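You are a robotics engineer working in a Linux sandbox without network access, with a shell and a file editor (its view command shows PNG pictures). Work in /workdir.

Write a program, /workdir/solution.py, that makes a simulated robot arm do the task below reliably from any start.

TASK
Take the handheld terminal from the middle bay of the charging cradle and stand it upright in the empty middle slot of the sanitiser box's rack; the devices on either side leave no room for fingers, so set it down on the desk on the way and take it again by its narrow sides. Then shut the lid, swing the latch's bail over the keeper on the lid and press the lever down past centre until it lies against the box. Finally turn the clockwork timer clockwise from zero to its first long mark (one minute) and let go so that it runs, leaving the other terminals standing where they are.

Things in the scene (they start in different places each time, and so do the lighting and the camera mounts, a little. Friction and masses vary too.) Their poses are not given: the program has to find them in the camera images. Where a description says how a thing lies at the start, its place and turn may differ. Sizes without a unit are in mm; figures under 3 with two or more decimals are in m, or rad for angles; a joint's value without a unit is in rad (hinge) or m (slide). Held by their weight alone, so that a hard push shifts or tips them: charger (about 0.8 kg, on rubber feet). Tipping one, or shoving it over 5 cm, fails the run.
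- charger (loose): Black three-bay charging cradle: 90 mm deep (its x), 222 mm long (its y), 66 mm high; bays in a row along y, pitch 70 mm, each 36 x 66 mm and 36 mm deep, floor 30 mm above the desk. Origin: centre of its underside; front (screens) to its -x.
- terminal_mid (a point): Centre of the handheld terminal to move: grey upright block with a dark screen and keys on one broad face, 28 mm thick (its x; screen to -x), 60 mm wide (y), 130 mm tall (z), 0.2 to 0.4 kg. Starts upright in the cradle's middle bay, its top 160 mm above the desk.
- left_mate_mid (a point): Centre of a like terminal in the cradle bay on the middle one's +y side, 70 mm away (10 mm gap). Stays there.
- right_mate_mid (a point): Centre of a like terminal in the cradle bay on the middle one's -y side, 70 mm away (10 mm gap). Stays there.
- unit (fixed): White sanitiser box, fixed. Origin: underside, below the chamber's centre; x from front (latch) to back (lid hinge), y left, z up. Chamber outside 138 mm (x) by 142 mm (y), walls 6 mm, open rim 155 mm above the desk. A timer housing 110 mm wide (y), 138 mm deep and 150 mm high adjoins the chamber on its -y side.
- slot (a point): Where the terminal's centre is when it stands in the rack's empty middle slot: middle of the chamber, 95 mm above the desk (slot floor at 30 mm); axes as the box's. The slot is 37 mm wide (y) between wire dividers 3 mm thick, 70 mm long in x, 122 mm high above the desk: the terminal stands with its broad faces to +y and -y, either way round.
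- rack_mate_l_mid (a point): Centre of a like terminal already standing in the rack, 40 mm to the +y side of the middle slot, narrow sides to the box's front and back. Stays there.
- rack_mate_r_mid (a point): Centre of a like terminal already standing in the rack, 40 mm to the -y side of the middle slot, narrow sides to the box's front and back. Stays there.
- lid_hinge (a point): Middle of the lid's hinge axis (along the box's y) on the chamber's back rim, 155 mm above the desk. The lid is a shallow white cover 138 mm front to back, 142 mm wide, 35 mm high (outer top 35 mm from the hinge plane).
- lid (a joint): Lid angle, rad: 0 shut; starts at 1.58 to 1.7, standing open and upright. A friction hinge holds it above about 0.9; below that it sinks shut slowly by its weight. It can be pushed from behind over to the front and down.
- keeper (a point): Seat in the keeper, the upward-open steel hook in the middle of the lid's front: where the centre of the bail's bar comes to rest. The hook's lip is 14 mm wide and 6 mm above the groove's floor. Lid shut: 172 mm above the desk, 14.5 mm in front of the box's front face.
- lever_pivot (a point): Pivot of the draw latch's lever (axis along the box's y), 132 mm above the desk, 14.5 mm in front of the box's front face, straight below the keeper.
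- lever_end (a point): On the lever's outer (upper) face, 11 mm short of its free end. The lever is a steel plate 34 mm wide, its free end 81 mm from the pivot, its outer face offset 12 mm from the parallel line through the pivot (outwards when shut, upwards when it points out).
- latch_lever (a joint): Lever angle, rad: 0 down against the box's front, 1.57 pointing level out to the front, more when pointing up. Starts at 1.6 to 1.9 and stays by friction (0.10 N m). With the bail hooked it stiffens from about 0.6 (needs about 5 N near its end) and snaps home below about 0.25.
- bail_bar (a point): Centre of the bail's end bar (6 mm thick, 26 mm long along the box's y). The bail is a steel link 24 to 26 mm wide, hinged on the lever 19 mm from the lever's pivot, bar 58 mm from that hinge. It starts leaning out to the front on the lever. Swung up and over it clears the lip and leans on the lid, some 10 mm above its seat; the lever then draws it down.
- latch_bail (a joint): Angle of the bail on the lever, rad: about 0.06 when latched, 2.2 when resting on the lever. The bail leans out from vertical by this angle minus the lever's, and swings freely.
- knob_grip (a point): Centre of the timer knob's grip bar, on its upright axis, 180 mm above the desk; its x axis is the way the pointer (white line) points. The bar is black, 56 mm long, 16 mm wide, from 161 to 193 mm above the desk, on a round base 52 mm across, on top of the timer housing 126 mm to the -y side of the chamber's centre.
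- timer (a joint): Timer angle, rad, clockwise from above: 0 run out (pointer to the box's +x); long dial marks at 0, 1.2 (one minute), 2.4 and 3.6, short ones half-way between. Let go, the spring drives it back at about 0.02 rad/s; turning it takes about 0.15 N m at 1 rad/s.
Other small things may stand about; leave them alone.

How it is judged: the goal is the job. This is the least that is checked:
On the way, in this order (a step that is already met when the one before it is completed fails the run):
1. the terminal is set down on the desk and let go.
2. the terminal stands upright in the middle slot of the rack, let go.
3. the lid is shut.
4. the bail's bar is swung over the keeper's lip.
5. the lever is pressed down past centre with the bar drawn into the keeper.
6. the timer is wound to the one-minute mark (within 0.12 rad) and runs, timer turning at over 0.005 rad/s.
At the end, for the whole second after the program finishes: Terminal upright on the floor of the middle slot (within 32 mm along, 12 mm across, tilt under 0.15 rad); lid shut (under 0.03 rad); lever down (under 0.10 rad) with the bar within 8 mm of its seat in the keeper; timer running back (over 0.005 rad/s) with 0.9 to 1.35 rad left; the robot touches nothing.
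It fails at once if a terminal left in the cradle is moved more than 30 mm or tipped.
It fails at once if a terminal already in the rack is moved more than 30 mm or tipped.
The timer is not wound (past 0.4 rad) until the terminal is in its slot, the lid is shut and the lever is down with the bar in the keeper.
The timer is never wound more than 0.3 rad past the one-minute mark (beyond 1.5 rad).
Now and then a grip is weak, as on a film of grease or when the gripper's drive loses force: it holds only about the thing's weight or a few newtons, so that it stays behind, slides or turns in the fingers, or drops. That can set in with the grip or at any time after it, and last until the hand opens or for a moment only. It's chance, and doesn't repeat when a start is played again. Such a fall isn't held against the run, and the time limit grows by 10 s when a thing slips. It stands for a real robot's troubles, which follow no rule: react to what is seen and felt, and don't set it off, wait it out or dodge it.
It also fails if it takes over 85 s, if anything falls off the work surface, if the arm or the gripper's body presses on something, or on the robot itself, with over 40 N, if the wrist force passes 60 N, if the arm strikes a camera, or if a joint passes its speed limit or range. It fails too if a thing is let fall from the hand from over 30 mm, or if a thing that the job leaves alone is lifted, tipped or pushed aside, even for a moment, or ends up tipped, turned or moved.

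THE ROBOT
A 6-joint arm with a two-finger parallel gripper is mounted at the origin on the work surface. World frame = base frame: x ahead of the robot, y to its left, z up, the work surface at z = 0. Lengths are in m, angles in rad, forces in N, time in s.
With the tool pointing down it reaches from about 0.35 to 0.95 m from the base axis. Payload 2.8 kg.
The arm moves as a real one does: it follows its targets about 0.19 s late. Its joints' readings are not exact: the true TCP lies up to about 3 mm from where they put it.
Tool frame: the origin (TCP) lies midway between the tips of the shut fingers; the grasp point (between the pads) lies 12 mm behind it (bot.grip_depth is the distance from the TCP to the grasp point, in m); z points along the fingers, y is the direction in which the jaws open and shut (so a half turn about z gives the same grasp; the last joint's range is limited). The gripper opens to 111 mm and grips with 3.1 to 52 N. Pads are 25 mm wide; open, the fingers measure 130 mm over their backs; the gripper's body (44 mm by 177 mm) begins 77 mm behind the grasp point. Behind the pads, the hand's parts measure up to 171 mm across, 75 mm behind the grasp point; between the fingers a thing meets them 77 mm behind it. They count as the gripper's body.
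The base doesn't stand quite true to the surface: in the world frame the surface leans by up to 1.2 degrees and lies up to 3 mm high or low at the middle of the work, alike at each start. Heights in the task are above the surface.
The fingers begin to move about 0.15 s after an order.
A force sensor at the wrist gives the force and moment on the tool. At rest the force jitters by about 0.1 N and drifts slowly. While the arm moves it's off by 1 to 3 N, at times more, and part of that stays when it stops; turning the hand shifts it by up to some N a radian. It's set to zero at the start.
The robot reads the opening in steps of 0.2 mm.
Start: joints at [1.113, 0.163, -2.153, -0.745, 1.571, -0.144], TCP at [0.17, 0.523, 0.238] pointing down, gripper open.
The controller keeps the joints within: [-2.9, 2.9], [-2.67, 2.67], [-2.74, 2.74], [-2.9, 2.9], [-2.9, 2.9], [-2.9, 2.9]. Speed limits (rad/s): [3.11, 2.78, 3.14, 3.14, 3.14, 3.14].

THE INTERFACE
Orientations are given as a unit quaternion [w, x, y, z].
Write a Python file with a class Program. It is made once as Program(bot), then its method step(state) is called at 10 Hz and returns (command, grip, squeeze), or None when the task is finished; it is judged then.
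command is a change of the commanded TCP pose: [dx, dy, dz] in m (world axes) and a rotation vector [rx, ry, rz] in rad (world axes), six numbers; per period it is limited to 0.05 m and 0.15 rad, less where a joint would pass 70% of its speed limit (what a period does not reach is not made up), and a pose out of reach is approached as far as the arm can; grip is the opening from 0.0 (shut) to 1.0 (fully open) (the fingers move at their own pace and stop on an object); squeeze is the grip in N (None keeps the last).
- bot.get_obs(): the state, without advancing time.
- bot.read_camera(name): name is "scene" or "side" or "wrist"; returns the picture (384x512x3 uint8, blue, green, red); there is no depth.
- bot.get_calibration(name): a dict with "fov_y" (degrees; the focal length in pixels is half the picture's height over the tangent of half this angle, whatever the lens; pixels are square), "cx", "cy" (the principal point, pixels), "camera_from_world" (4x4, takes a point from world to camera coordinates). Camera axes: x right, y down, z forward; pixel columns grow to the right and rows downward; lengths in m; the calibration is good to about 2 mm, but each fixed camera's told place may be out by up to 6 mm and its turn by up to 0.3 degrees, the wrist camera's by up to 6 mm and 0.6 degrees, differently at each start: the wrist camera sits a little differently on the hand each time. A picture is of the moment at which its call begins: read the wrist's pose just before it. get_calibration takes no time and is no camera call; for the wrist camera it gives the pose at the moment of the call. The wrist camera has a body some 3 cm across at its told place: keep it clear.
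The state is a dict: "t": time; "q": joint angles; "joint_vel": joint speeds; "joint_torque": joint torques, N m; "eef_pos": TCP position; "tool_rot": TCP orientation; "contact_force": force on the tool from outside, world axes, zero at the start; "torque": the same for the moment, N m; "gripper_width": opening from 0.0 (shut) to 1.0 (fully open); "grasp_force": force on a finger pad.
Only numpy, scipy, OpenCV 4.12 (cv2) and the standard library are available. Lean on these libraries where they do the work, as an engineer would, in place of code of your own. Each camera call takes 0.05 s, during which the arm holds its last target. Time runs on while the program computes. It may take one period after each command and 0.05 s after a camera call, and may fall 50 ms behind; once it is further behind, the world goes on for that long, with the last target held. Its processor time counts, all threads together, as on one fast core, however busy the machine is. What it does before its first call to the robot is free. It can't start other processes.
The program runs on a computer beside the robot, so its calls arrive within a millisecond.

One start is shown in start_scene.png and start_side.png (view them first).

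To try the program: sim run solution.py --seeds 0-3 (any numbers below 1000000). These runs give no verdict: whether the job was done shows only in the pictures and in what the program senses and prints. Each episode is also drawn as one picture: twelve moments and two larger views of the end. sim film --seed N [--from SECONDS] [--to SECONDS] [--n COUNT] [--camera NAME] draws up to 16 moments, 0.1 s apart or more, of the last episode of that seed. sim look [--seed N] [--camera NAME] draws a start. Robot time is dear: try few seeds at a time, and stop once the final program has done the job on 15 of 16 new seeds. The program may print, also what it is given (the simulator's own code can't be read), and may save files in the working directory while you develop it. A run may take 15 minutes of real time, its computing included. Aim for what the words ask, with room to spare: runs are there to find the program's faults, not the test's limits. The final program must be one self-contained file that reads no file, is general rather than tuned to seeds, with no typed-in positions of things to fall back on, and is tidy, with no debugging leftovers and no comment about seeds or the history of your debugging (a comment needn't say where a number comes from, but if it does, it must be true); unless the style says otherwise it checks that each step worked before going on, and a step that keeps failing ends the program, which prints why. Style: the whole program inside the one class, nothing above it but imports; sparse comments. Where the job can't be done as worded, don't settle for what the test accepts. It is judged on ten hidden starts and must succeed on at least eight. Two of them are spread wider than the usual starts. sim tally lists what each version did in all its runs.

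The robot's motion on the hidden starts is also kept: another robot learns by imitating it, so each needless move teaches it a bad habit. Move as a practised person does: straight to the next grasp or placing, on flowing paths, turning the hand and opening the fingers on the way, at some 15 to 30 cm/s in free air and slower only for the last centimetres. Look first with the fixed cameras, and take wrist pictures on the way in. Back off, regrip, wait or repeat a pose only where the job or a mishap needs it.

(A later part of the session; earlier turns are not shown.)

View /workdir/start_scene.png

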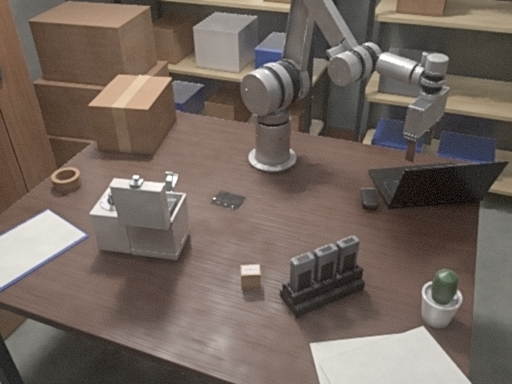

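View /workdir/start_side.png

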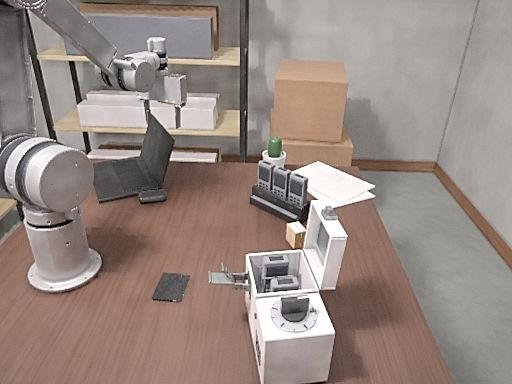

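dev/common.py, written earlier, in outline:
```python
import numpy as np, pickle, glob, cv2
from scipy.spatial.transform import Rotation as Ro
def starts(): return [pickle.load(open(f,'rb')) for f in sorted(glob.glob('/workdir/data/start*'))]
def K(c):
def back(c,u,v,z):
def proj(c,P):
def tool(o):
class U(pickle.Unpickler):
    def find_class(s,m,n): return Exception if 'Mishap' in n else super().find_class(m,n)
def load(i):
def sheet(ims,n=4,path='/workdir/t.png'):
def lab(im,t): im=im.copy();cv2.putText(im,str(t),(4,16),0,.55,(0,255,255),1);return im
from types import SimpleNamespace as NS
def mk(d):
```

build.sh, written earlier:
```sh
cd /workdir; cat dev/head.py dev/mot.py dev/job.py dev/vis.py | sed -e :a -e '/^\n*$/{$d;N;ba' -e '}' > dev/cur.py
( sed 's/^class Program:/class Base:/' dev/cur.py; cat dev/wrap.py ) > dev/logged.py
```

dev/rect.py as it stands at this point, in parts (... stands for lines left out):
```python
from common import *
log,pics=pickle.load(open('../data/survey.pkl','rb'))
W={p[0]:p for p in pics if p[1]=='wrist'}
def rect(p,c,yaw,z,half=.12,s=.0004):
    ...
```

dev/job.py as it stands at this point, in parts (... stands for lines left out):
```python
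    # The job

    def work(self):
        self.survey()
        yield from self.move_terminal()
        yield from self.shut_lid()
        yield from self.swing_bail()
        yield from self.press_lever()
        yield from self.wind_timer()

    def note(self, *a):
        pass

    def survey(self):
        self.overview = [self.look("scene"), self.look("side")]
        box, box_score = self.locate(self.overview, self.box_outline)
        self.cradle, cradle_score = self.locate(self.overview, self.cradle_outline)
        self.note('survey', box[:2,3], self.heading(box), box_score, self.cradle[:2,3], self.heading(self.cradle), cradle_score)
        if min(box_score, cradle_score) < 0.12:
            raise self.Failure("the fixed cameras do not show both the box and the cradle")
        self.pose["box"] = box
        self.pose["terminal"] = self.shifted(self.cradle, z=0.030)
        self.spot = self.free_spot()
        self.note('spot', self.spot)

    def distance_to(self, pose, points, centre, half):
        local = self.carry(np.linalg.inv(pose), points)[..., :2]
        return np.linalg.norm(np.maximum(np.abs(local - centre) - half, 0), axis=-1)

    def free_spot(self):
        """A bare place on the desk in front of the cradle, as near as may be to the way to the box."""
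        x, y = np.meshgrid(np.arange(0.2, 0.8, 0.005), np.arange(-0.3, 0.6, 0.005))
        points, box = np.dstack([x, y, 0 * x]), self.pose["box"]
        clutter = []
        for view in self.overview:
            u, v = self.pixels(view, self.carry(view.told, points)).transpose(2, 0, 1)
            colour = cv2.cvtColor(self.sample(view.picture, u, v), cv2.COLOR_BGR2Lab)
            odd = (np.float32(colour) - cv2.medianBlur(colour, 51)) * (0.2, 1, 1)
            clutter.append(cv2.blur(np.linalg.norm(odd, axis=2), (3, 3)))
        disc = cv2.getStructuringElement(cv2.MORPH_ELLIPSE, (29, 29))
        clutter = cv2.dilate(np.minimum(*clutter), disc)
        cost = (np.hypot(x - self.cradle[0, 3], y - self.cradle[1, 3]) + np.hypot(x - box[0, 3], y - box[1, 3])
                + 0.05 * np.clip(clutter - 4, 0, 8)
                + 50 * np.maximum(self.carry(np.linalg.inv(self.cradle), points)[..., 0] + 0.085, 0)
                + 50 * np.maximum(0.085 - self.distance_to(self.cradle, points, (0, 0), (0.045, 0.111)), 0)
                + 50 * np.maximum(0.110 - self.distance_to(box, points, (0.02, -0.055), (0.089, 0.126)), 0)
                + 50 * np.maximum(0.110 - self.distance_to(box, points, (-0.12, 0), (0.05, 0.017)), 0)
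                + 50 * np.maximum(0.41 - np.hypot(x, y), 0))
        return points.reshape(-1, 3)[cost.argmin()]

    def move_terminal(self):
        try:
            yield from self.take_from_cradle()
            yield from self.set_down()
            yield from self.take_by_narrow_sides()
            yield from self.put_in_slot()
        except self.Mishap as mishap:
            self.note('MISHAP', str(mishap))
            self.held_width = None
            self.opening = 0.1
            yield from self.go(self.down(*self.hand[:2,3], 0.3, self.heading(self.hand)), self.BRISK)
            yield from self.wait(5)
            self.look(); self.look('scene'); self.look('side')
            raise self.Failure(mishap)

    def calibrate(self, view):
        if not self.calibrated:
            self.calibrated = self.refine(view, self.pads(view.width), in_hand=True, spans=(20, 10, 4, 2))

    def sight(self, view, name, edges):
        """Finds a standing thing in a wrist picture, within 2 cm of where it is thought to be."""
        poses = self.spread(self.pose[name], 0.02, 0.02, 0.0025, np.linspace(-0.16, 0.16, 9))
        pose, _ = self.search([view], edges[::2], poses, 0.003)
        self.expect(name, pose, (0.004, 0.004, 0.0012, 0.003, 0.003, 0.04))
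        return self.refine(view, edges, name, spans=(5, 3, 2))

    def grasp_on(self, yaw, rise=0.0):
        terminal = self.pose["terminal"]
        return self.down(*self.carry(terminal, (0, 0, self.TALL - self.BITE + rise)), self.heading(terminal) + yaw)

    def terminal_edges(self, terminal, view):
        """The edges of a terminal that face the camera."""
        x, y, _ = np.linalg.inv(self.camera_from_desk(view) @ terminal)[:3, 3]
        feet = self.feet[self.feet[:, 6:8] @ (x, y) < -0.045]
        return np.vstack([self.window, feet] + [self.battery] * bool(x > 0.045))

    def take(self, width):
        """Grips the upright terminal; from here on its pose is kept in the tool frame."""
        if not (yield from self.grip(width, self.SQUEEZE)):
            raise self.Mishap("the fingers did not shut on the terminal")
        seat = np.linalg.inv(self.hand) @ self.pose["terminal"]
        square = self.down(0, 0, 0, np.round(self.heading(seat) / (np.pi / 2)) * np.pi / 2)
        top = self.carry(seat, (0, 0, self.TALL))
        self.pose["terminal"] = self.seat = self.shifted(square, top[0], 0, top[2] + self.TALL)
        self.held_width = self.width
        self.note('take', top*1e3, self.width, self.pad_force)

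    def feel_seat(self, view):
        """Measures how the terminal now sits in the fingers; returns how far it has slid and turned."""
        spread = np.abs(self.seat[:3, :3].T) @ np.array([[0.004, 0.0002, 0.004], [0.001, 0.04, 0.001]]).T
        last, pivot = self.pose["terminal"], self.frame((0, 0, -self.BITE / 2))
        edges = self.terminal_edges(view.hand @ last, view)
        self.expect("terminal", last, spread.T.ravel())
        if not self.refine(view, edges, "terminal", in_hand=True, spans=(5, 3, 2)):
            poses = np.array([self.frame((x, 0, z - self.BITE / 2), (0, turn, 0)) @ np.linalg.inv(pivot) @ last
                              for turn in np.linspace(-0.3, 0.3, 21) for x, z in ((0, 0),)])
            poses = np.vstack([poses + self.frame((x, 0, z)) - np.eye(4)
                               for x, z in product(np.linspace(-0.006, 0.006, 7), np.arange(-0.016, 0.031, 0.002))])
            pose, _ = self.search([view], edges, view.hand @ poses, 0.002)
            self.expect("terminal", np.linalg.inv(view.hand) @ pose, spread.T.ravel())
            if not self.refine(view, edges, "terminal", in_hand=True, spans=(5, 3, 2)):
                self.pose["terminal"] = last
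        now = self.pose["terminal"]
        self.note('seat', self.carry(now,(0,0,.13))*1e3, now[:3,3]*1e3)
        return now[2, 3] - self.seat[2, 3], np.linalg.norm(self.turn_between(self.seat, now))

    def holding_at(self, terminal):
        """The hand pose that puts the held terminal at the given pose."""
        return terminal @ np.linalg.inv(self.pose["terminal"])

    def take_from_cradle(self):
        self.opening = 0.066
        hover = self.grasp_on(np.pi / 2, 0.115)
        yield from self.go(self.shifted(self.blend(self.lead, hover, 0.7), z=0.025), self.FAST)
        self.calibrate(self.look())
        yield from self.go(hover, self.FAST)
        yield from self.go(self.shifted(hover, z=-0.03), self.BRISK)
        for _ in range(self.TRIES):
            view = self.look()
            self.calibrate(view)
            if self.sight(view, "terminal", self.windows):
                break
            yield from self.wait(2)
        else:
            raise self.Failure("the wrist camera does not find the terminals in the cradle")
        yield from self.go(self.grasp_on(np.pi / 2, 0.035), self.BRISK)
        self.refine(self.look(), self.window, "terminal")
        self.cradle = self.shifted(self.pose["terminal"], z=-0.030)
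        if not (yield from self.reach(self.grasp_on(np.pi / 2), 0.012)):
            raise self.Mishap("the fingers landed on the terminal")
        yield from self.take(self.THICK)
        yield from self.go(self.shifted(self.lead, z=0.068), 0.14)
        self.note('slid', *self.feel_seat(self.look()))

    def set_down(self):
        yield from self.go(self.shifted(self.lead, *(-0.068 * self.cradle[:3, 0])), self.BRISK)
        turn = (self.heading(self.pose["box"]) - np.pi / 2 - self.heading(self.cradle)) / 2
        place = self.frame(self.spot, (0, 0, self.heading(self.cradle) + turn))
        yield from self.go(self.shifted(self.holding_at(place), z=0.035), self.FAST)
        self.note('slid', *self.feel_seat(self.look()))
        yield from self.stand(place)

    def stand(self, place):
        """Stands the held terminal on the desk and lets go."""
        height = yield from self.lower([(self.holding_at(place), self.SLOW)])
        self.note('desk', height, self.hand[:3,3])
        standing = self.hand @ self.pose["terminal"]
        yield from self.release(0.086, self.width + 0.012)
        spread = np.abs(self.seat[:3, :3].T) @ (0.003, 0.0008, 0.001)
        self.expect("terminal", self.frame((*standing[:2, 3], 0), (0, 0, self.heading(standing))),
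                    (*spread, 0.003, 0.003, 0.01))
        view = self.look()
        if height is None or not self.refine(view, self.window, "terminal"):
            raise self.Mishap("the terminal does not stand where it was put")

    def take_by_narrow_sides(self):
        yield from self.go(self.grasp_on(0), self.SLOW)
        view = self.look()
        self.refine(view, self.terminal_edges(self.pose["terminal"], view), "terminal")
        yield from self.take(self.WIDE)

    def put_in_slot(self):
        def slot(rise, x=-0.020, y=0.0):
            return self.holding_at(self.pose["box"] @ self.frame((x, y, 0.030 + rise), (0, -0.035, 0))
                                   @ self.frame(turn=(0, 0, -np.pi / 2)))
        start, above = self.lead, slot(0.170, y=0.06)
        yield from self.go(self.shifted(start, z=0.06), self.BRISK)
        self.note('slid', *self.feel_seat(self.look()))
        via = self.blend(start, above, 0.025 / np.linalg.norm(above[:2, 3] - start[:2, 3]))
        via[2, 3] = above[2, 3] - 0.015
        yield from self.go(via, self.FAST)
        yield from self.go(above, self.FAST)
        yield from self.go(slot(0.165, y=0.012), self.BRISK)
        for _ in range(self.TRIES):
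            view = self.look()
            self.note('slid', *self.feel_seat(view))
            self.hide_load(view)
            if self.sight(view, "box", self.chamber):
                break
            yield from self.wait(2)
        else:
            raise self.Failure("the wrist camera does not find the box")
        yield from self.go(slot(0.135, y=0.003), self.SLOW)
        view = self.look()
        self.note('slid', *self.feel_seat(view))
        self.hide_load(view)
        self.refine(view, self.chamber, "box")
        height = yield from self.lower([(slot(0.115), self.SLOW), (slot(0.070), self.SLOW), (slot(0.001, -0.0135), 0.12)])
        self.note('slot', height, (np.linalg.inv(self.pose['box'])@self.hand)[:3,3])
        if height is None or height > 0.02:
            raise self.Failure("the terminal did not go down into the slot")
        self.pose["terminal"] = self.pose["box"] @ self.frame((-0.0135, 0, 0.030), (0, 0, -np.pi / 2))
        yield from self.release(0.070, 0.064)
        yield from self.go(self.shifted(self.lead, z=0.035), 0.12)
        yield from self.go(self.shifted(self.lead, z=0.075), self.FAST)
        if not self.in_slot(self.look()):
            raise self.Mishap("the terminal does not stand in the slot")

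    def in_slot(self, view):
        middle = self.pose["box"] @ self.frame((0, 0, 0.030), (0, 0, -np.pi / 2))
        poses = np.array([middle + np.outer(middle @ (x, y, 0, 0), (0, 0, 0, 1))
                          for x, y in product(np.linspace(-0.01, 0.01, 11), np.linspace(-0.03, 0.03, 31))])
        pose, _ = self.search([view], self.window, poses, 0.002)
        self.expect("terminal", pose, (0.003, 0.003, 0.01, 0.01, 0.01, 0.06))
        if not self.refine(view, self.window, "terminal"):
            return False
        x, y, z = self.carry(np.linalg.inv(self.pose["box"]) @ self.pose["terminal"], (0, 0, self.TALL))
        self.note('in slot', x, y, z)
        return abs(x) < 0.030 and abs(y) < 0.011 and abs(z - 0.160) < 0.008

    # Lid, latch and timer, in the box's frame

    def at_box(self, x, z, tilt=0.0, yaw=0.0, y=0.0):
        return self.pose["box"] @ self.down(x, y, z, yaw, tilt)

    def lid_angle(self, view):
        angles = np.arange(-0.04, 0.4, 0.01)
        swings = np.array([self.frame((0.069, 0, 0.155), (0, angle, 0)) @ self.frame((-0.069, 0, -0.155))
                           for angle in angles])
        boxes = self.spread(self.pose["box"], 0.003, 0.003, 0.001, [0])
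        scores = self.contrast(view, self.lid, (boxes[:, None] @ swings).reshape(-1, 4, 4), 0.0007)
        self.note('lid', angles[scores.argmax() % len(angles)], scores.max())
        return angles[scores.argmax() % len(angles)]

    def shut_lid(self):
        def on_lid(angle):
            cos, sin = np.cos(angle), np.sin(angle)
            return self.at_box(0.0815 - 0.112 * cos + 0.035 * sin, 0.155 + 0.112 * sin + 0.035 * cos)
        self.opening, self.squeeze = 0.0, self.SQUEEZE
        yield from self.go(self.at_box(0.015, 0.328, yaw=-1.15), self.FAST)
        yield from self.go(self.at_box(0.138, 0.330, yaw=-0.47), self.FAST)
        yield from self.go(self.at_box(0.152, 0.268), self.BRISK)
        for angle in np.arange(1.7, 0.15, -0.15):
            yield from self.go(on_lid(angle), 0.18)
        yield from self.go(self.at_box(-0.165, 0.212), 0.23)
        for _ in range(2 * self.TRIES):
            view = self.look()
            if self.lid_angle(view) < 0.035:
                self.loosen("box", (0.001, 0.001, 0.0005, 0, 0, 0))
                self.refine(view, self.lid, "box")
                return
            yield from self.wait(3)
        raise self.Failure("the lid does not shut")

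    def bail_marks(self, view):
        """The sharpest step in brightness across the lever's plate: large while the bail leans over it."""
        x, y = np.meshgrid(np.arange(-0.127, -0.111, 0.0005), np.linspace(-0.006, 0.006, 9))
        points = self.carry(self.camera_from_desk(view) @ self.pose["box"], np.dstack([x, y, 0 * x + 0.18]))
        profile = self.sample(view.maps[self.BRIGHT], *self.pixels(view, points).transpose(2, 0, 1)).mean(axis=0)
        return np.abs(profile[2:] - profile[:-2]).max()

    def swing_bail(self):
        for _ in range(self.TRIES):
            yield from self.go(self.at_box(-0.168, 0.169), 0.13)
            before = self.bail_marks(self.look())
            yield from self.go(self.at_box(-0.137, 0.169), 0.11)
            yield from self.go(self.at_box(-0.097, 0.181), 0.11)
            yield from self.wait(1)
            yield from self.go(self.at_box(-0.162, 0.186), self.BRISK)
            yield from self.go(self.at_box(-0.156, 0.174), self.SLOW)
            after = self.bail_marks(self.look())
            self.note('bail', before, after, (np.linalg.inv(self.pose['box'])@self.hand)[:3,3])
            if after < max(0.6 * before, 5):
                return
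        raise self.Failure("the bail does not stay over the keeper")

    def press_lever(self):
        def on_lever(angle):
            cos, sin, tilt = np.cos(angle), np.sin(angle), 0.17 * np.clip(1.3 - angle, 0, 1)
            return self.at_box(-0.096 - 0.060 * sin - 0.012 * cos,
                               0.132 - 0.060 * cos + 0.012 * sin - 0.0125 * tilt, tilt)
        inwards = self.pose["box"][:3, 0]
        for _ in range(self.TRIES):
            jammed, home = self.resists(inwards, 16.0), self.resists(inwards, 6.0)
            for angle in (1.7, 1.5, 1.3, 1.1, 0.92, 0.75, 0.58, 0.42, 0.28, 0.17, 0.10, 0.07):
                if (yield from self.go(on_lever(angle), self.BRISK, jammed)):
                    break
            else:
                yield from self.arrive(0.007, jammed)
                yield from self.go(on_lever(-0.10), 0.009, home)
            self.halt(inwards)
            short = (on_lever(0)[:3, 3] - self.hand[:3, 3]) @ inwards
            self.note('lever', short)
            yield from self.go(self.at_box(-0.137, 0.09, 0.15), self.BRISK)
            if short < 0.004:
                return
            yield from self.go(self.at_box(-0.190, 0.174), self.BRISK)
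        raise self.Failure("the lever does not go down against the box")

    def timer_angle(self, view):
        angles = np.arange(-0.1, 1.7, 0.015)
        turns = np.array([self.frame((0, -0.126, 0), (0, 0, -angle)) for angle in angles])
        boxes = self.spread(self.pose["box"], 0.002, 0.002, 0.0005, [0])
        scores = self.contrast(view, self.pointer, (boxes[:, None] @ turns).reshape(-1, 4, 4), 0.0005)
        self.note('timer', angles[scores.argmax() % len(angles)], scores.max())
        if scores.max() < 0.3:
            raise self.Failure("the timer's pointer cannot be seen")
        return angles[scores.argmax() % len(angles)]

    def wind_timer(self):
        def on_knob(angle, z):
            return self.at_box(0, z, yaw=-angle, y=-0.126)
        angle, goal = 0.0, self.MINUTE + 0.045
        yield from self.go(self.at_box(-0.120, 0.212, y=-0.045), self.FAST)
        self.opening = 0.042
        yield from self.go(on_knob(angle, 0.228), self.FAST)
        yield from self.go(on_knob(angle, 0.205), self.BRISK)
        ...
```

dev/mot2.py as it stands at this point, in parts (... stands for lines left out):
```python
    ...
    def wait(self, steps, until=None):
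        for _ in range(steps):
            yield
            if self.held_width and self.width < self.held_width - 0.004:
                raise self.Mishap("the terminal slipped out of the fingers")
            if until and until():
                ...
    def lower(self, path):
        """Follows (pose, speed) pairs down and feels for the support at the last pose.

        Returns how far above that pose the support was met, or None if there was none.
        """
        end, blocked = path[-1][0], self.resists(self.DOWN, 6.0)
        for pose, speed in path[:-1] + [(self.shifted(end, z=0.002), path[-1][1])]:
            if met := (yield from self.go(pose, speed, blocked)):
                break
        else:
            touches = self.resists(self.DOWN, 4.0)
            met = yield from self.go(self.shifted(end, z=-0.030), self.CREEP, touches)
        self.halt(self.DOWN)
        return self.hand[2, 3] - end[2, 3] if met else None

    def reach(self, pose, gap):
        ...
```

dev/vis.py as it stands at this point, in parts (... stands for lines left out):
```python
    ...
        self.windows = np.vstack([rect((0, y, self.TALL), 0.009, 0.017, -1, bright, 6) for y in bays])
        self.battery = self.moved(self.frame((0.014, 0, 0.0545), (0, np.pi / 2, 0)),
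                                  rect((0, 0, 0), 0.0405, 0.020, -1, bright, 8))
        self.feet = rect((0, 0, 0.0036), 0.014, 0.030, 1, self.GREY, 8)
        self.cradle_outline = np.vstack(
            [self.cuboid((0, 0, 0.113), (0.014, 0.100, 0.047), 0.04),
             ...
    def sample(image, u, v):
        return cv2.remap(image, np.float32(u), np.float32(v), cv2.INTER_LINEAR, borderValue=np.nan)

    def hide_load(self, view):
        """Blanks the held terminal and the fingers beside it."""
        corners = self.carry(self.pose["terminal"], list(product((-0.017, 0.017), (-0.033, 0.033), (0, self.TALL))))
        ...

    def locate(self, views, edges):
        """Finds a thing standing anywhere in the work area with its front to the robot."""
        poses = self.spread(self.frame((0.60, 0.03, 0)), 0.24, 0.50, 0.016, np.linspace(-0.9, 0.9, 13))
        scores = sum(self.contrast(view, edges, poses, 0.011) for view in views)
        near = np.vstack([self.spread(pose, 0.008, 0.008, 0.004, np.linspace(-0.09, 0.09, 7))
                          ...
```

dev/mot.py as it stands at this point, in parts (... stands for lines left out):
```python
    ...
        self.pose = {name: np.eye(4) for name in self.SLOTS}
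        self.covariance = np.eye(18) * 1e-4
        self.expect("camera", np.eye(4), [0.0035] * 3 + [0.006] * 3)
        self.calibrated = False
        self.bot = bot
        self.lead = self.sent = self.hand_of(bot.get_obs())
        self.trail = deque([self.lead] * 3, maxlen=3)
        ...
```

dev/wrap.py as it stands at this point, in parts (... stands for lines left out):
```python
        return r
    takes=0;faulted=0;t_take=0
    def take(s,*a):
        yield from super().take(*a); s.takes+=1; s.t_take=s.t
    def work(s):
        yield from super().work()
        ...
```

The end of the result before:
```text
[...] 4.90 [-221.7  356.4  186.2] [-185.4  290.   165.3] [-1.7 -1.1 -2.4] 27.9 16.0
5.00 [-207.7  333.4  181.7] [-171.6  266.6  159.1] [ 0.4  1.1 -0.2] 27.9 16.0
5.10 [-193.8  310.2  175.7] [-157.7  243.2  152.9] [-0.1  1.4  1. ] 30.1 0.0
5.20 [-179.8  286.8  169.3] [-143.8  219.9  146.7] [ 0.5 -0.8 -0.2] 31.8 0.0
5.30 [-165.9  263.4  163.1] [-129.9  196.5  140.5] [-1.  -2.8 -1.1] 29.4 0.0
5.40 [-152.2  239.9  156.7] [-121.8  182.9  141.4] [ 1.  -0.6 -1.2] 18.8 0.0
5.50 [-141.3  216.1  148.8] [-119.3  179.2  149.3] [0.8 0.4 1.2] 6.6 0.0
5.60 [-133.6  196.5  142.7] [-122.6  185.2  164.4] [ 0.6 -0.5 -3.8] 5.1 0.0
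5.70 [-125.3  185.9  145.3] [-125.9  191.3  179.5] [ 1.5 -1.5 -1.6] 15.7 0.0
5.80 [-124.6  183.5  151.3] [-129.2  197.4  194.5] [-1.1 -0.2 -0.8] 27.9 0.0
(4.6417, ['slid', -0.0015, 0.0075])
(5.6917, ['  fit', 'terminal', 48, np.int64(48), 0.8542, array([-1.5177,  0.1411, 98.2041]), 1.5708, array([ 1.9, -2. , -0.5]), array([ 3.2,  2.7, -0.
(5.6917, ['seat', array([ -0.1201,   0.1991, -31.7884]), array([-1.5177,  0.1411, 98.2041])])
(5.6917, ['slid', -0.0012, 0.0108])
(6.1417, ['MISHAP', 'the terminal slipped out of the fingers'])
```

```bash
cd /workdir/dev; python3 -c "
from common import *
p=prog();F=p.frame
def rect(pic,f,c,A,h=.07,s=.00025):
    n=int(2*h/s);a,b=np.meshgrid((np.arange(n)-n/2)*s,-(np.arange(n)-n/2)*s)
    X=np.stack([0*a-.014,-a,b+.065],-1)@A[:3,:3].T+A[:3,3];m=(X[...,:2]/X[...,2:]*f+c).astype(np.float32)
    im=cv2.remap(pic,m,None,cv2.INTER_CUBIC)
    for k in range(20,n,40): cv2.line(im,(0,k),(8,k),(0,255,255));cv2.putText(im,str(135-k//4),(10,k+4),0,.4,(0,255,255))
    for k in range(0,n,40): cv2.line(im,(k,0),(k,8),(0,255,255))
    return im
o=[]
S={q[0]:q for q in pickle.load(open('../data/survey.pkl','rb'))[1] if q[1]=='wrist'}
C=np.linalg.inv(F((-.003,-.0041,.0008),(-.0027,.007,.003)))
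q=S['la1'];o.append(rect(q[4],K(q[3])[0,0],K(q[3])[:2,2],C@q[3]['camera_from_world']@F((.5863,-.1666,-.0007),(0,-.014,-.197))@F((.0013,-.0403,.03),(0,0,-np.pi/2))))
for i,k in (('18629.694',-1),('18365',6)):
  R=load(i);q=R['pic'][k];v=q[2];T=R['pic'][4][3]['terminal']@F((0,.07,0));o.append(rect(v['picture'],v['focal'],v['centre'],np.linalg.inv(q[3]['camera'])@v['told']@T))
sheet(o,3)"
```

View /workdir/t.png

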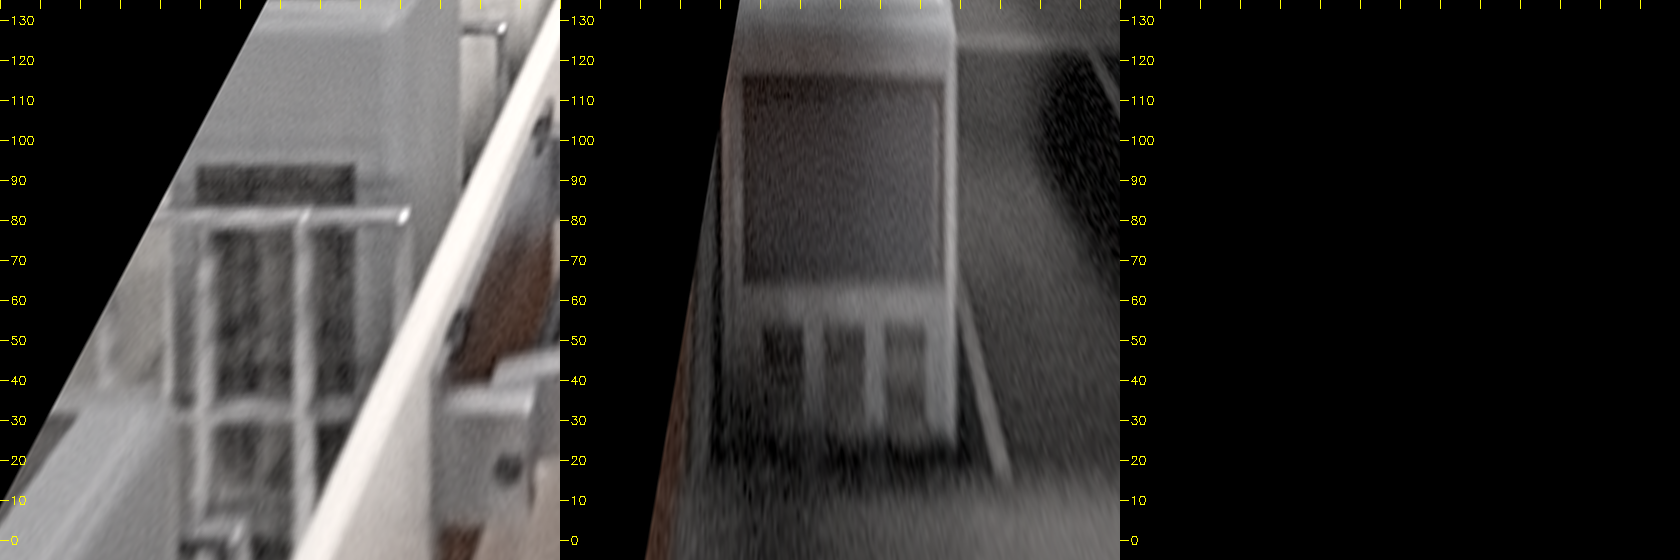

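```bash
cd /workdir; python3 - <<'E'
j=open('dev/job.py').read()
tail=j[j.index('    # Lid, latch and timer'):]
new='''    # The job

    def work(self):
        self.survey()
        yield from self.move_terminal()
        yield from self.shut_lid()
        yield from self.swing_bail()
        yield from self.press_lever()
        yield from self.wind_timer()

    def note(self, *a):
        pass

    def survey(self):
        self.overview = [self.look("scene"), self.look("side")]
        self.pose["box"], box_score = self.locate(self.overview, self.box_outline)
        self.cradle, cradle_score = self.locate(self.overview, self.cradle_outline)
        self.note('survey', self.pose["box"][:2,3], self.heading(self.pose["box"]), box_score, self.cradle[:2,3], self.heading(self.cradle), cradle_score)
        if min(box_score, cradle_score) < 0.12:
            raise self.Failure("the fixed cameras do not show both the box and the cradle")
        self.pose["terminal"] = self.shifted(self.cradle, z=0.030)
        self.clutter = self.map_clutter()

    def room(self, points):
        """Level distance from each point to the nearest part of the cradle or box that stands as high."""
        box = self.pose["box"]
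        blocks = [(self.cradle, (0, 0), (0.045, 0.111), 0.066), (self.cradle, (0, 0), (0.016, 0.102), 0.160),
                  (box, (0, -0.055), (0.069, 0.126), 0.160), (box, (0.095, 0), (0.027, 0.071), 0.315),
                  (box, (-0.115, 0), (0.050, 0.017), 0.195)]
        distances = []
        for pose, centre, half, height in blocks:
            local = self.carry(np.linalg.inv(pose), points)
            beside = np.linalg.norm(np.maximum(np.abs(local[:, :2] - centre) - half, 0), axis=1)
            distances.append(np.where(local[:, 2] < height + 0.005, beside, np.inf))
        return np.min(distances, axis=0)

    def map_clutter(self):
        """Desk points, and how far the colour within 7 cm of each departs from bare desk in both fixed views."""
        x, y = np.meshgrid(np.arange(0.2, 0.8, 0.005), np.arange(-0.3, 0.6, 0.005))
        points, oddness = np.dstack([x, y, 0 * x]), []
        for view in self.overview:
            u, v = self.pixels(view, self.carry(view.told, points)).transpose(2, 0, 1)
            colour = cv2.cvtColor(self.sample(view.picture, u, v), cv2.COLOR_BGR2Lab)
            odd = (np.float32(colour) - cv2.medianBlur(colour, 51)) * (0.2, 1, 1)
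            oddness.append(cv2.blur(np.linalg.norm(odd, axis=2), (3, 3)))
        disc = cv2.getStructuringElement(cv2.MORPH_ELLIPSE, (29, 29))
        return points.reshape(-1, 3), cv2.dilate(np.minimum(*oddness), disc).ravel()

    def free_spot(self):
        """A bare place within reach in front of the cradle, as near as may be to the way to the box."""
        points, clutter = self.clutter
        way = sum(np.linalg.norm(points - pose[:3, 3], axis=1) for pose in (self.cradle, self.pose["box"]))
        shortfalls = (self.carry(np.linalg.inv(self.cradle), points)[:, 0] + 0.085,
                      0.100 - self.room(points), 0.41 - np.linalg.norm(points, axis=1))
        return points[np.argmin(way + 0.05 * np.clip(clutter - 4, 0, 8) + 50 * np.maximum(shortfalls, 0).sum(axis=0))]

    # The terminal

    def move_terminal(self):
        yield from self.approach_cradle()
        place = "cradle"
        for _ in range(self.TRIES + 2):
            try:
                if place == "cradle":
                    yield from self.take_from_cradle()
                    yield from self.set_down()
                    yield from self.turn_to_narrow_sides()
                else:
                    if place == "lying":
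                        yield from self.stand_up()
                    yield from self.approach_standing()
                yield from self.take(self.WIDE, "standing", 0.060)
                yield from self.put_in_slot()
                return
            except self.Mishap as mishap:
                print(f"Recovering: {mishap}")
                place = yield from self.find_terminal()
                self.note('found', place, self.pose['terminal'][:3])
                if place == "slot":
                    return
        raise self.Failure("the terminal keeps getting away")

    def grasp_on(self, yaw, rise=0.0):
        terminal = self.pose["terminal"]
        return self.down(*self.carry(terminal, (0, 0, self.TALL - self.BITE + rise)), self.heading(terminal) + yaw)

    def holding_at(self, terminal):
        """The hand pose that puts the held terminal at the given pose."""
        return terminal @ np.linalg.inv(self.pose["terminal"])

    def approach_cradle(self):
        self.opening = 0.066
        hover = self.grasp_on(np.pi / 2, 0.115)
        yield from self.go(self.shifted(self.blend(self.lead, hover, 0.7), z=0.025), self.FAST)
        calibrated = self.calibrate(self.look())
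        yield from self.go(hover, self.FAST)
        yield from self.go(self.shifted(hover, z=-0.03), self.BRISK)
        for _ in range(self.TRIES):
            view = self.look()
            calibrated = calibrated or self.calibrate(view)
            if self.sight(view, "terminal", self.windows, shifts=(-0.07, 0, 0.07)):
                self.cradle = self.shifted(self.pose["terminal"], z=-0.030)
                return
            yield from self.wait(2)
        raise self.Failure("the wrist camera does not find the terminals in the cradle")

    def take_from_cradle(self):
        off = np.linalg.norm(self.grasp_on(0)[:2, 3] - self.lead[:2, 3])
        if off > 0.02:
            yield from self.go(self.grasp_on(np.pi / 2, 0.075), self.BRISK)
        yield from self.go(self.grasp_on(np.pi / 2, 0.035), self.BRISK)
        self.refine(self.look(), self.window, "terminal")
        if not (yield from self.reach(self.grasp_on(np.pi / 2), 0.012)):
            raise self.Mishap("the fingers landed on the terminal")
        yield from self.take(self.THICK, "cradle", 0.068)

    def take(self, width, place, rise):
        """Grips and lifts the upright terminal; while it is held, its pose is kept in the tool frame."""
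        support = self.pose["terminal"]
        self.last_rest = place, support
        if not (yield from self.grip(width, self.SQUEEZE)):
            raise self.Mishap("the fingers did not shut on the terminal")
        seat = np.linalg.inv(self.hand) @ support
        top = self.carry(seat, (0, 0, self.TALL))
        square = np.round(self.heading(seat) / (np.pi / 2)) * np.pi / 2
        self.pose["terminal"] = self.seat = self.down(top[0], 0, top[2] + self.TALL, square)
        self.held_width = self.width
        self.note('take', top*1e3, self.width, self.pad_force)
        yield from self.go(self.shifted(self.lead, z=rise), 0.15)
        if self.measure_seat(self.look()) > 0.006:
            yield from self.arrive(0.004)
            self.measure_seat(self.look())
            yield from self.lower([(self.holding_at(support), self.SLOW)])
            raise self.Mishap("the terminal slid in the fingers")

    def set_down(self):
        yield from self.go(self.shifted(self.lead, *(-0.068 * self.cradle[:3, 0])), self.BRISK)
        halfway = (self.heading(self.cradle) + self.heading(self.pose["box"]) - np.pi / 2) / 2
        place = self.frame(self.free_spot(), (0, 0, halfway))
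        self.note('spot', place[:3,3])
        yield from self.go(self.shifted(self.holding_at(place), z=0.040), self.FAST)
        self.measure_seat(self.look())
        height = yield from self.lower([(self.holding_at(place), self.SLOW)])
        self.note('desk', height, self.hand[:3,3])
        standing = self.hand @ self.pose["terminal"]
        standing = self.frame((*standing[:2, 3], 0), (0, 0, self.heading(standing)))
        self.last_rest = "standing", standing
        yield from self.release(0.086, 0.040)
        self.expect("terminal", standing, (0.0008, 0.003, 0.001, 0.003, 0.003, 0.01))
        if not self.refine(self.look(), self.window, "terminal"):
            raise self.Mishap("the terminal does not stand where it was put")

    def turn_to_narrow_sides(self):
        yield from self.go(self.grasp_on(0), self.SLOW)
        view = self.look()
        self.refine(view, self.upright_edges(self.pose["terminal"], view), "terminal")

    def in_rack(self, rise, x=-0.020, y=0.0):
        """The hand pose over the slot; the terminal is forward and leant so that the hand clears the open lid."""
        return self.holding_at(self.pose["box"] @ self.frame((x, y, 0.030 + rise), (0, -0.035, 0))
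                               @ self.frame(turn=(0, 0, -np.pi / 2 - self.heading(self.seat))))

    def look_into_box(self):
        view = self.look()
        self.measure_seat(view)
        self.hide_load(view)
        return view

    def put_in_slot(self):
        above = self.in_rack(0.170, y=0.06)
        via = self.blend(self.lead, above, min(0.025 / np.linalg.norm(above[:2, 3] - self.lead[:2, 3]), 1))
        via[2, 3] = above[2, 3] - 0.015
        yield from self.go(via, self.FAST)
        yield from self.go(above, self.FAST)
        yield from self.go(self.in_rack(0.165, y=0.012), self.BRISK)
        for _ in range(self.TRIES):
            if not self.sight(self.look_into_box(), "box", self.chamber):
                yield from self.wait(2)
                continue
            yield from self.go(self.in_rack(0.135, y=0.003), self.SLOW)
            self.refine(self.look_into_box(), self.chamber, "box")
            height = yield from self.lower([(self.in_rack(0.115), self.SLOW), (self.in_rack(0.070), self.SLOW),
                                            (self.in_rack(0.001, -0.0135), 0.12)])
            self.note('slot', height, (np.linalg.inv(self.pose['box'])@self.hand)[:3,3])
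            if height < 0.035:
                break
            yield from self.go(self.in_rack(0.165), self.BRISK)
            yield from self.arrive(0.008)
        else:
            raise self.Failure("the terminal does not go down into the slot")
        yield from self.release(0.070, 0.064)
        yield from self.go(self.shifted(self.lead, z=0.035), 0.12)
        yield from self.go(self.shifted(self.lead, z=0.075), self.FAST)
        if not self.in_slot(self.look()):
            raise self.Mishap("the terminal is not seen standing in the slot")

    def in_slot(self, view):
        middle = self.pose["box"] @ self.frame((0, 0, 0.030), (0, 0, -np.pi / 2))
        poses = middle @ self.spread(np.eye(4), 0.010, 0.030, 0.002, (-0.08, 0, 0.08))
        self.expect("terminal", self.search([view], self.window, poses, 0.002)[0],
                    (0.003, 0.003, 0.01, 0.01, 0.01, 0.06))
        if not self.refine(view, self.window, "terminal"):
            return False
        x, y, z = self.carry(np.linalg.inv(self.pose["box"]) @ self.pose["terminal"], (0, 0, self.TALL))
        self.note('in slot', x, y, z)
        return abs(x) < 0.032 and abs(y) < 0.012 and abs(z - 0.160) < 0.008

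    # After a mishap

    def find_terminal(self):
        """Stops, lets go, backs off and looks; returns "cradle", "slot", "standing" or "lying"."""
        self.lead = self.hand
        self.trail.extend([self.lead] * 3)
        yield from self.release(0.070, 0.064)
        x, y, z = self.hand[:3, 3]
        at_box = np.linalg.norm(self.pose["box"][:2, 3] - (x, y)) < 0.10
        yield from self.go(self.shifted(self.lead, z=max((0.24 if at_box else 0.19) - z, 0.01)), self.BRISK)
        yield from self.arrive(0.008)
        view = self.look()
        if at_box and self.in_slot(view):
            return "slot"
        place, self.pose["terminal"] = self.last_rest
        if self.sight(view, "terminal", self.window):
            return place
        self.opening = 0.086
        yield from self.go(self.shifted(self.lead, z=max(0.25 - self.lead[2, 3], 0)), self.FAST)
        yield from self.go(self.down(x, y, 0.34, self.heading(self.pose["box"]) - 0.4), self.FAST)
        yield from self.arrive(0.005)
        self.pose["terminal"] = self.search_desk(x, y)
        return "standing" if self.pose["terminal"][2, 2] > 0.5 else "lying"

    def search_desk(self, x, y):
        """The terminal's pose on the desk near (x, y), standing or lying on any long face."""
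        views = [self.look(name) for name in ("wrist", "scene", "side")]
        grid = self.spread(self.frame((x, y, 0)), 0.2, 0.2, 0.01, np.arange(0, np.pi, np.pi / 14))
        grid = grid[self.room(grid[:, :3, 3]) > 0.01]
        fallen = self.frame((-self.TALL / 2, 0, 0), (0, np.pi / 2, 0))
        rests = (np.eye(4), self.shifted(fallen, z=self.THICK / 2),
                 self.shifted(fallen, z=self.WIDE / 2) @ self.frame(turn=(0, 0, np.pi / 2)))
        found = []
        for rest in rests:
            scores = sum(self.contrast(view, self.body, grid @ rest, 0.007) for view in views)
            scores -= sum(np.maximum(self.contrast(view, self.body, grid @ rest, 0.007), 0) for view in self.overview)
            for centre in grid[np.argsort(scores)[-4:]]:
                for end, side in product((0, np.pi), repeat=2):
                    pose = centre @ self.frame(turn=(0, 0, end)) @ rest @ self.frame(turn=(0, 0, side))
                    found.append(self.match_terminal(views, pose, 0.003))
        pose, score = max(found, key=lambda match: match[1])
        self.note('desk search', np.round([f[1] for f in found],2))
        if score < 0.25:
            raise self.Failure("the terminal cannot be found on the desk")
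        return pose

    def match_terminal(self, views, pose, step):
        middle = self.frame(self.carry(pose, (0, 0, self.TALL / 2)))
        poses = self.spread(middle, 4 * step, 4 * step, step, np.linspace(-40, 40, 7) * step) @ np.linalg.inv(middle) @ pose
        scores = np.mean([self.contrast(view, self.visible_edges(pose, view), poses, 0.001 + step) for view in views], axis=0)
        return poses[scores.argmax()], scores.max()

    def need_room(self, hands):
        fingers = list(product((-0.013, 0.013), (-0.052, 0.052), (0,)))
        body = list(product((-0.022, 0.022), np.linspace(-0.089, 0.089, 9), (-0.087,)))
        for hand in hands:
            if self.room(self.carry(hand, fingers + body)).min() < 0.002 or np.hypot(*hand[:2, 3]) < 0.37:
                raise self.Failure("the terminal has fallen where the hand cannot get at it")

    def nearer_half_turn(self, yaw):
        return 0.0 if np.cos(yaw - self.heading(self.lead)) > 0 else np.pi

    def approach_standing(self):
        yaw = self.nearer_half_turn(self.heading(self.pose["terminal"]))
        self.need_room([self.grasp_on(yaw)])
        self.opening = 0.086
        if self.lead[2, 3] > 0.21:
            yield from self.go(self.grasp_on(yaw, 0.115), self.FAST)
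        yield from self.go(self.grasp_on(yaw, 0.06), self.BRISK)
        yield from self.arrive(0.02)
        if not self.sight(self.look(), "terminal", self.window):
            raise self.Mishap("the terminal is not seen standing")
        if not (yield from self.reach(self.grasp_on(yaw), 0.008)):
            raise self.Mishap("the fingers landed on the terminal")

    def stand_up(self):
        """Pinches the lying terminal lightly near its top and swings it up about its bottom edge."""
        def pinch(angle, rise=0.0):
            foot, along = self.pose["terminal"][:3, 3], self.pose["terminal"][:3, 2]
            cos, sin, length = np.cos(angle), np.sin(angle), self.TALL - 0.018
            x, y, _ = foot + along * (length * cos - height * sin)
            return self.down(x, y, length * sin + height * cos - 0.012 + rise, np.arctan2(along[1], along[0]) + flip)
        thickness = 2 * self.pose["terminal"][2, 3]
        height = thickness - 0.012
        flip = self.nearer_half_turn(np.arctan2(*self.pose["terminal"][1::-1, 2]))
        angles = np.linspace(0, np.pi / 2, 12)
        self.need_room([pinch(angle) for angle in angles])
        yield from self.go(pinch(0, 0.2), self.FAST)
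        yield from self.go(pinch(0, 0.07), self.BRISK)
        self.pose["terminal"], _ = self.match_terminal([self.look()], self.pose["terminal"], 0.002)
        width = self.THICK + self.WIDE - thickness
        if not ((yield from self.reach(pinch(0), 0.004)) and (yield from self.grip(width, 4.0))):
            raise self.Mishap("the fingers did not shut on the fallen terminal")
        for angle in angles[1:]:
            yield from self.go(pinch(angle, -0.001 * angle), 0.1)
        yield from self.arrive(0.002)
        self.look()
        yield from self.release(0.086, width + 0.012)
        foot, along = self.pose["terminal"][:3, 3], self.pose["terminal"][:3, 2]
        raised = self.frame(turn=np.cross(along, (0, 0, np.pi / 2))) @ self.pose["terminal"]
        raised[:3, 3] = foot * (1, 1, 0) - along * thickness / 2
        self.pose["terminal"] = raised
        self.last_rest = "standing", raised
        yield from self.go(self.shifted(self.lead, z=0.06), self.BRISK)

'''
open('dev/job.py','w').write(new+tail)

m=open('dev/mot2.py').read()
m=m.replace("if self.held_width and self.width < self.held_width - 0.004:","if self.held_width and (self.pad_force < 0.2 or self.width < self.held_width - 0.004):")
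m=m.replace("Returns how far above that pose the support was met, or None if there was none.","Returns how far above that pose the hand stopped.")
m=m.replace("if met := (yield","if (yield").replace('''            touches = self.resists(self.DOWN, 4.0)
            met = yield from self.go(self.shifted(end, z=-0.030), self.CREEP, touches)''','''            yield from self.go(self.shifted(end, z=-0.010), self.CREEP, self.resists(self.DOWN, 4.0))''').replace(" - end[2, 3] if met else None"," - end[2, 3]")
open('dev/mot2.py','w').write(m)

s=open('dev/vis.py').read()
s=s.replace('''        self.feet = ''','''        self.screen = self.moved(self.frame((-0.014, 0, 0.090), (0, np.pi / 2, 0)),
                                 rect((0, 0, 0), 0.026, 0.025, -1, bright, 8))
        self.body = self.cuboid((0, 0, 0.065), (0.0135, 0.0295, 0.0645), 0.02)
        self.feet = ''')
s=s.replace('''    def hide_load(''','''    def calibrate(self, view):
        return self.refine(view, self.pads(view.width), in_hand=True, spans=(20, 10, 4, 2))

    def sight(self, view, name, edges, shifts=(0,)):
        """Finds a standing thing in a wrist picture within 2 cm of its pose, or of that shifted along its y."""
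        poses = np.vstack([self.spread(self.pose[name] @ self.frame((0, shift, 0)), 0.02, 0.02, 0.0025,
                                       np.linspace(-0.16, 0.16, 9)) for shift in shifts])
        guess = self.pose[name]
        self.expect(name, self.search([view], edges[::2], poses, 0.003)[0], (0.004, 0.004, 0.0012, 0.003, 0.003, 0.04))
        if self.refine(view, edges, name, spans=(5, 3, 2)):
            return True
        self.pose[name] = guess
        return False

    def eye_in(self, pose, view):
        return np.linalg.inv(self.camera_from_desk(view) @ pose)[:3, 3]

    def marks_facing(self, eye):
        shown = (eye[2] > self.TALL + 0.03, eye[0] > 0.045, eye[0] < -0.045)
        return [marks for marks, facing in zip((self.window, self.battery, self.screen), shown) if facing]

    def upright_edges(self, terminal, view):
        eye = self.eye_in(terminal, view)
        return np.vstack(self.marks_facing(eye) + [self.feet[self.feet[:, 6:8] @ eye[:2] < -0.045]])

    def visible_edges(self, terminal, view):
        """A terminal's silhouette, and its markings that face the camera."""
        eye = self.eye_in(terminal, view)
        faces_shown = np.sum(self.body[:, 6:9] * (eye - self.body[:, :3]) < -1e-6, axis=1)
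        return np.vstack([marks[::2] for marks in self.marks_facing(eye)] + [self.body[faces_shown == 1]])

    def measure_seat(self, view):
        """Updates how the terminal sits in the fingers; returns how far it has slid down since it was gripped."""
        def fits(pose):
            self.expect("terminal", pose, (slack @ np.abs(self.seat[:3, :3])).ravel())
            return self.refine(view, edges, "terminal", in_hand=True, spans=(5, 3, 2))
        slack = np.array([(0.004, 0.0002, 0.004), (0.001, 0.04, 0.001)])
        last = self.pose["terminal"]
        edges = self.upright_edges(view.hand @ last, view)
        if not fits(last):
            turned = np.array([self.frame((0, 0, -0.016), (0, angle, 0)) @ self.shifted(last, z=0.016)
                               for angle in np.linspace(-0.3, 0.3, 21)])
            poses = np.vstack([self.frame((x, 0, z)) @ turned for x, z in
                               product(np.linspace(-0.006, 0.006, 7), np.arange(-0.024, 0.031, 0.002))])
            if not fits(np.linalg.inv(view.hand) @ self.search([view], edges, view.hand @ poses, 0.002)[0]):
                self.pose["terminal"] = last
        self.note('slid', self.pose["terminal"][2, 3] - self.seat[2, 3], self.pose["terminal"][:3,3]*1e3)
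        return self.pose["terminal"][2, 3] - self.seat[2, 3]

    def hide_load(''')
s=s.replace("self.frame((0.60, 0.03, 0)), 0.24, 0.50, 0.016, np.linspace(-0.9, 0.9, 13)","self.frame((0.56, 0.06, 0)), 0.26, 0.50, 0.016, np.linspace(-1.2, 1.2, 17)")
open('dev/vis.py','w').write(s)
t=open('dev/mot.py').read().replace("        self.calibrated = False\n","")
open('dev/mot.py','w').write(t)
j=open('dev/job.py').read()
j=j.replace('''shifted(self.pose["terminal"], z=-0.030)
                return''','''shifted(self.pose["terminal"], z=-0.030)
                self.last_rest = "cradle", self.pose["terminal"]
                return''')
open('dev/job.py','w').write(j)
w=open('dev/wrap.py').read()
w=w.replace("yield from super().take(*a); s.takes+=1; s.t_take=s.t","s.takes+=1; s.t_take=s.t+.6; yield from super().take(*a)")
open('dev/wrap.py','w').write(w)
E
sh dev/build.sh; cd dev; cat > tl.py <<'E'
from common import *
import time,os
p=prog();p.pose={k:np.eye(4) for k in p.SLOTS}
def views(d): return [mk(dict(picture=d[n][1],on_wrist=False,told=d[n][0]['camera_from_world']@p.desk,focal=K(d[n][0])[0,0],centre=K(d[n][0])[:2,2])) for n in ('scene','side')]
o=[]
for d in starts():
    V=views(d);out=[];t=time.process_time();Ts=[p.locate(V,E) for E in (p.box_outline,p.cradle_outline)];t=time.process_time()-t
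    for E,(T,s) in zip((p.box_outline,p.cradle_outline),Ts):
        P=p.spread(p.frame((0.56, 0.06, 0)), 0.26, 0.50, 0.016, np.linspace(-1.2, 1.2, 17)); sc=sum(p.contrast(v,E,P,.011) for v in V)/2
        far=np.linalg.norm(P[:,:2,3]-T[:2,3],axis=1)>.04;F=P[far][np.argsort(sc[far])[-15:]]
        T2,s2=p.search(V,E,np.vstack([p.spread(q,.008,.008,.004,np.linspace(-.09,.09,7)) for q in F]),.006)
        out+=[*T[:2,3],p.heading(T),s,s2,*(np.linalg.inv(T)@T2)[:2,3]]
    print(np.round(out,2),round(t,2))
    p.pose['box']=Ts[0][0];p.cradle=Ts[1][0];p.overview=V;p.clutter=p.map_clutter();s=p.free_spot()
    im=cv2.cvtColor(np.uint8(np.clip(p.clutter[1]*20,0,255)).reshape(180,-1),8);cv2.circle(im,(int((s[0]-.2)/.005),int((s[1]+.3)/.005)),3,(0,0,255),-1);o.append(cv2.resize(im[::-1],None,fx=2,fy=2))
sheet(o,6)
for i in ('18582','18629.677','18637'):
    R=load(i);P={q[1]:q for q in R['pic'][-3:]};p.pose=dict(P['wrist'][3]);p.overview=[mk(q[2]) for q in R['pic'][:2]];p.cradle=p.locate(p.overview,p.cradle_outline)[0]
    p.look=lambda n='wrist':mk(P[n][2]);t=time.process_time();T=p.search_desk(*P['wrist'][2]['hand'][:2,3]);print(T[:3],time.process_time()-t)
E
OPENBLAS_NUM_THREADS=1 python3 tl.py
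```

View /workdir/t.png

```text
[ 0.59 -0.16 -0.24  0.29  0.19 -0.01 -0.03  0.58  0.33  0.36  0.33  0.23 -0.   -0.04] 0.27
[ 0.59 -0.15 -0.15  0.3   0.2   0.    0.04  0.54  0.22  0.48  0.28  0.22  0.    0.04] 0.27
[ 0.57 -0.17  0.06  0.32  0.19 -0.   -0.04  0.59  0.21  0.12  0.32  0.23 -0.12 -0.4 ] 0.25
[ 0.58 -0.14 -0.15  0.34  0.21 -0.   -0.04  0.6   0.35  0.09  0.32  0.21  0.01  0.07] 0.25
[ 0.58 -0.09  0.18  0.28  0.17 -0.03 -0.01  0.56  0.31  0.72  0.27  0.2  -0.35 -0.35] 0.28
[ 0.58 -0.16 -0.03  0.3   0.19 -0.   -0.04  0.64  0.28  0.3   0.26  0.2  -0.28 -0.53] 0.26
[ 0.59 -0.11 -0.09  0.3   0.21 -0.   -0.04  0.46  0.21  0.03  0.31  0.24  0.    0.04] 0.26
[ 0.58 -0.1  -0.09  0.32  0.22 -0.01 -0.03  0.42  0.37  0.48  0.36  0.24 -0.19 -0.58] 0.27
[ 0.58 -0.1   0.09  0.31  0.17 -0.04 -0.    0.5   0.18  0.12  0.29  0.2   0.01  0.07] 0.28
[ 0.6  -0.16  0.09  0.31  0.18 -0.04 -0.01  0.6   0.25  0.12  0.35  0.21  0.07  0.11] 0.27
[ 0.6  -0.16 -0.12  0.31  0.21  0.    0.04  0.54  0.21  0.21  0.28  0.19  0.    0.04] 0.26
[ 0.57 -0.14 -0.21  0.26  0.2  -0.   -0.03  0.58  0.32 -0.18  0.27  0.23  0.   -0.06] 0.26
desk search [0.25 0.23 0.23 0.25 0.32 0.27 0.27 0.32 0.33 0.43 0.43 0.33 0.33 0.27 0.27 0.33 0.14 0.15 0.21 0.16 0.14 0.15 0.22 0.16 0.15 0.16 0.22 0.17 0.13
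 0.16 0.22 0.18 0.14 0.12 0.14 0.16 0.2  0.13 0.15 0.15 0.18 0.17 0.2  0.2  0.18 0.17 0.19 0.19]
[[ 0.9413  0.3376  0.      0.4821]
 [-0.3376  0.9413  0.      0.0982]
 [ 0.      0.      1.      0.    ]] 0.27803954099999917
desk search [0.25 0.31 0.31 0.25 0.32 0.26 0.26 0.32 0.3  0.28 0.28 0.3  0.31 0.24 0.24 0.31 0.11 0.15 0.15 0.21 0.11 0.15 0.15 0.21 0.12 0.12 0.18 0.16 0.12
 0.16 0.15 0.22 0.16 0.13 0.15 0.18 0.19 0.2  0.19 0.19 0.13 0.11 0.15 0.13 0.19 0.2  0.18 0.19]
[[ 0.9928 -0.1197  0.      0.4174]
 [ 0.1197  0.9928  0.      0.183 ]
 [ 0.      0.      1.      0.    ]] 0.29302554799999925
desk search [0.1  0.09 0.09 0.1  0.1  0.1  0.1  0.1  0.08 0.09 0.09 0.08 0.09 0.07 0.07 0.09 0.14 0.07 0.09 0.1  0.12 0.12 0.1  0.08 0.13 0.09 0.1  0.09 0.11
 0.12 0.11 0.09 0.2  0.2  0.2  0.18 0.23 0.26 0.21 0.25 0.25 0.29 0.23 0.27 0.24 0.28 0.23 0.26]
[[-0.      0.      1.      0.6119]
 [-1.     -0.      0.      0.0004]
 [ 0.     -1.      0.      0.03  ]] 0.2605372300000006
```

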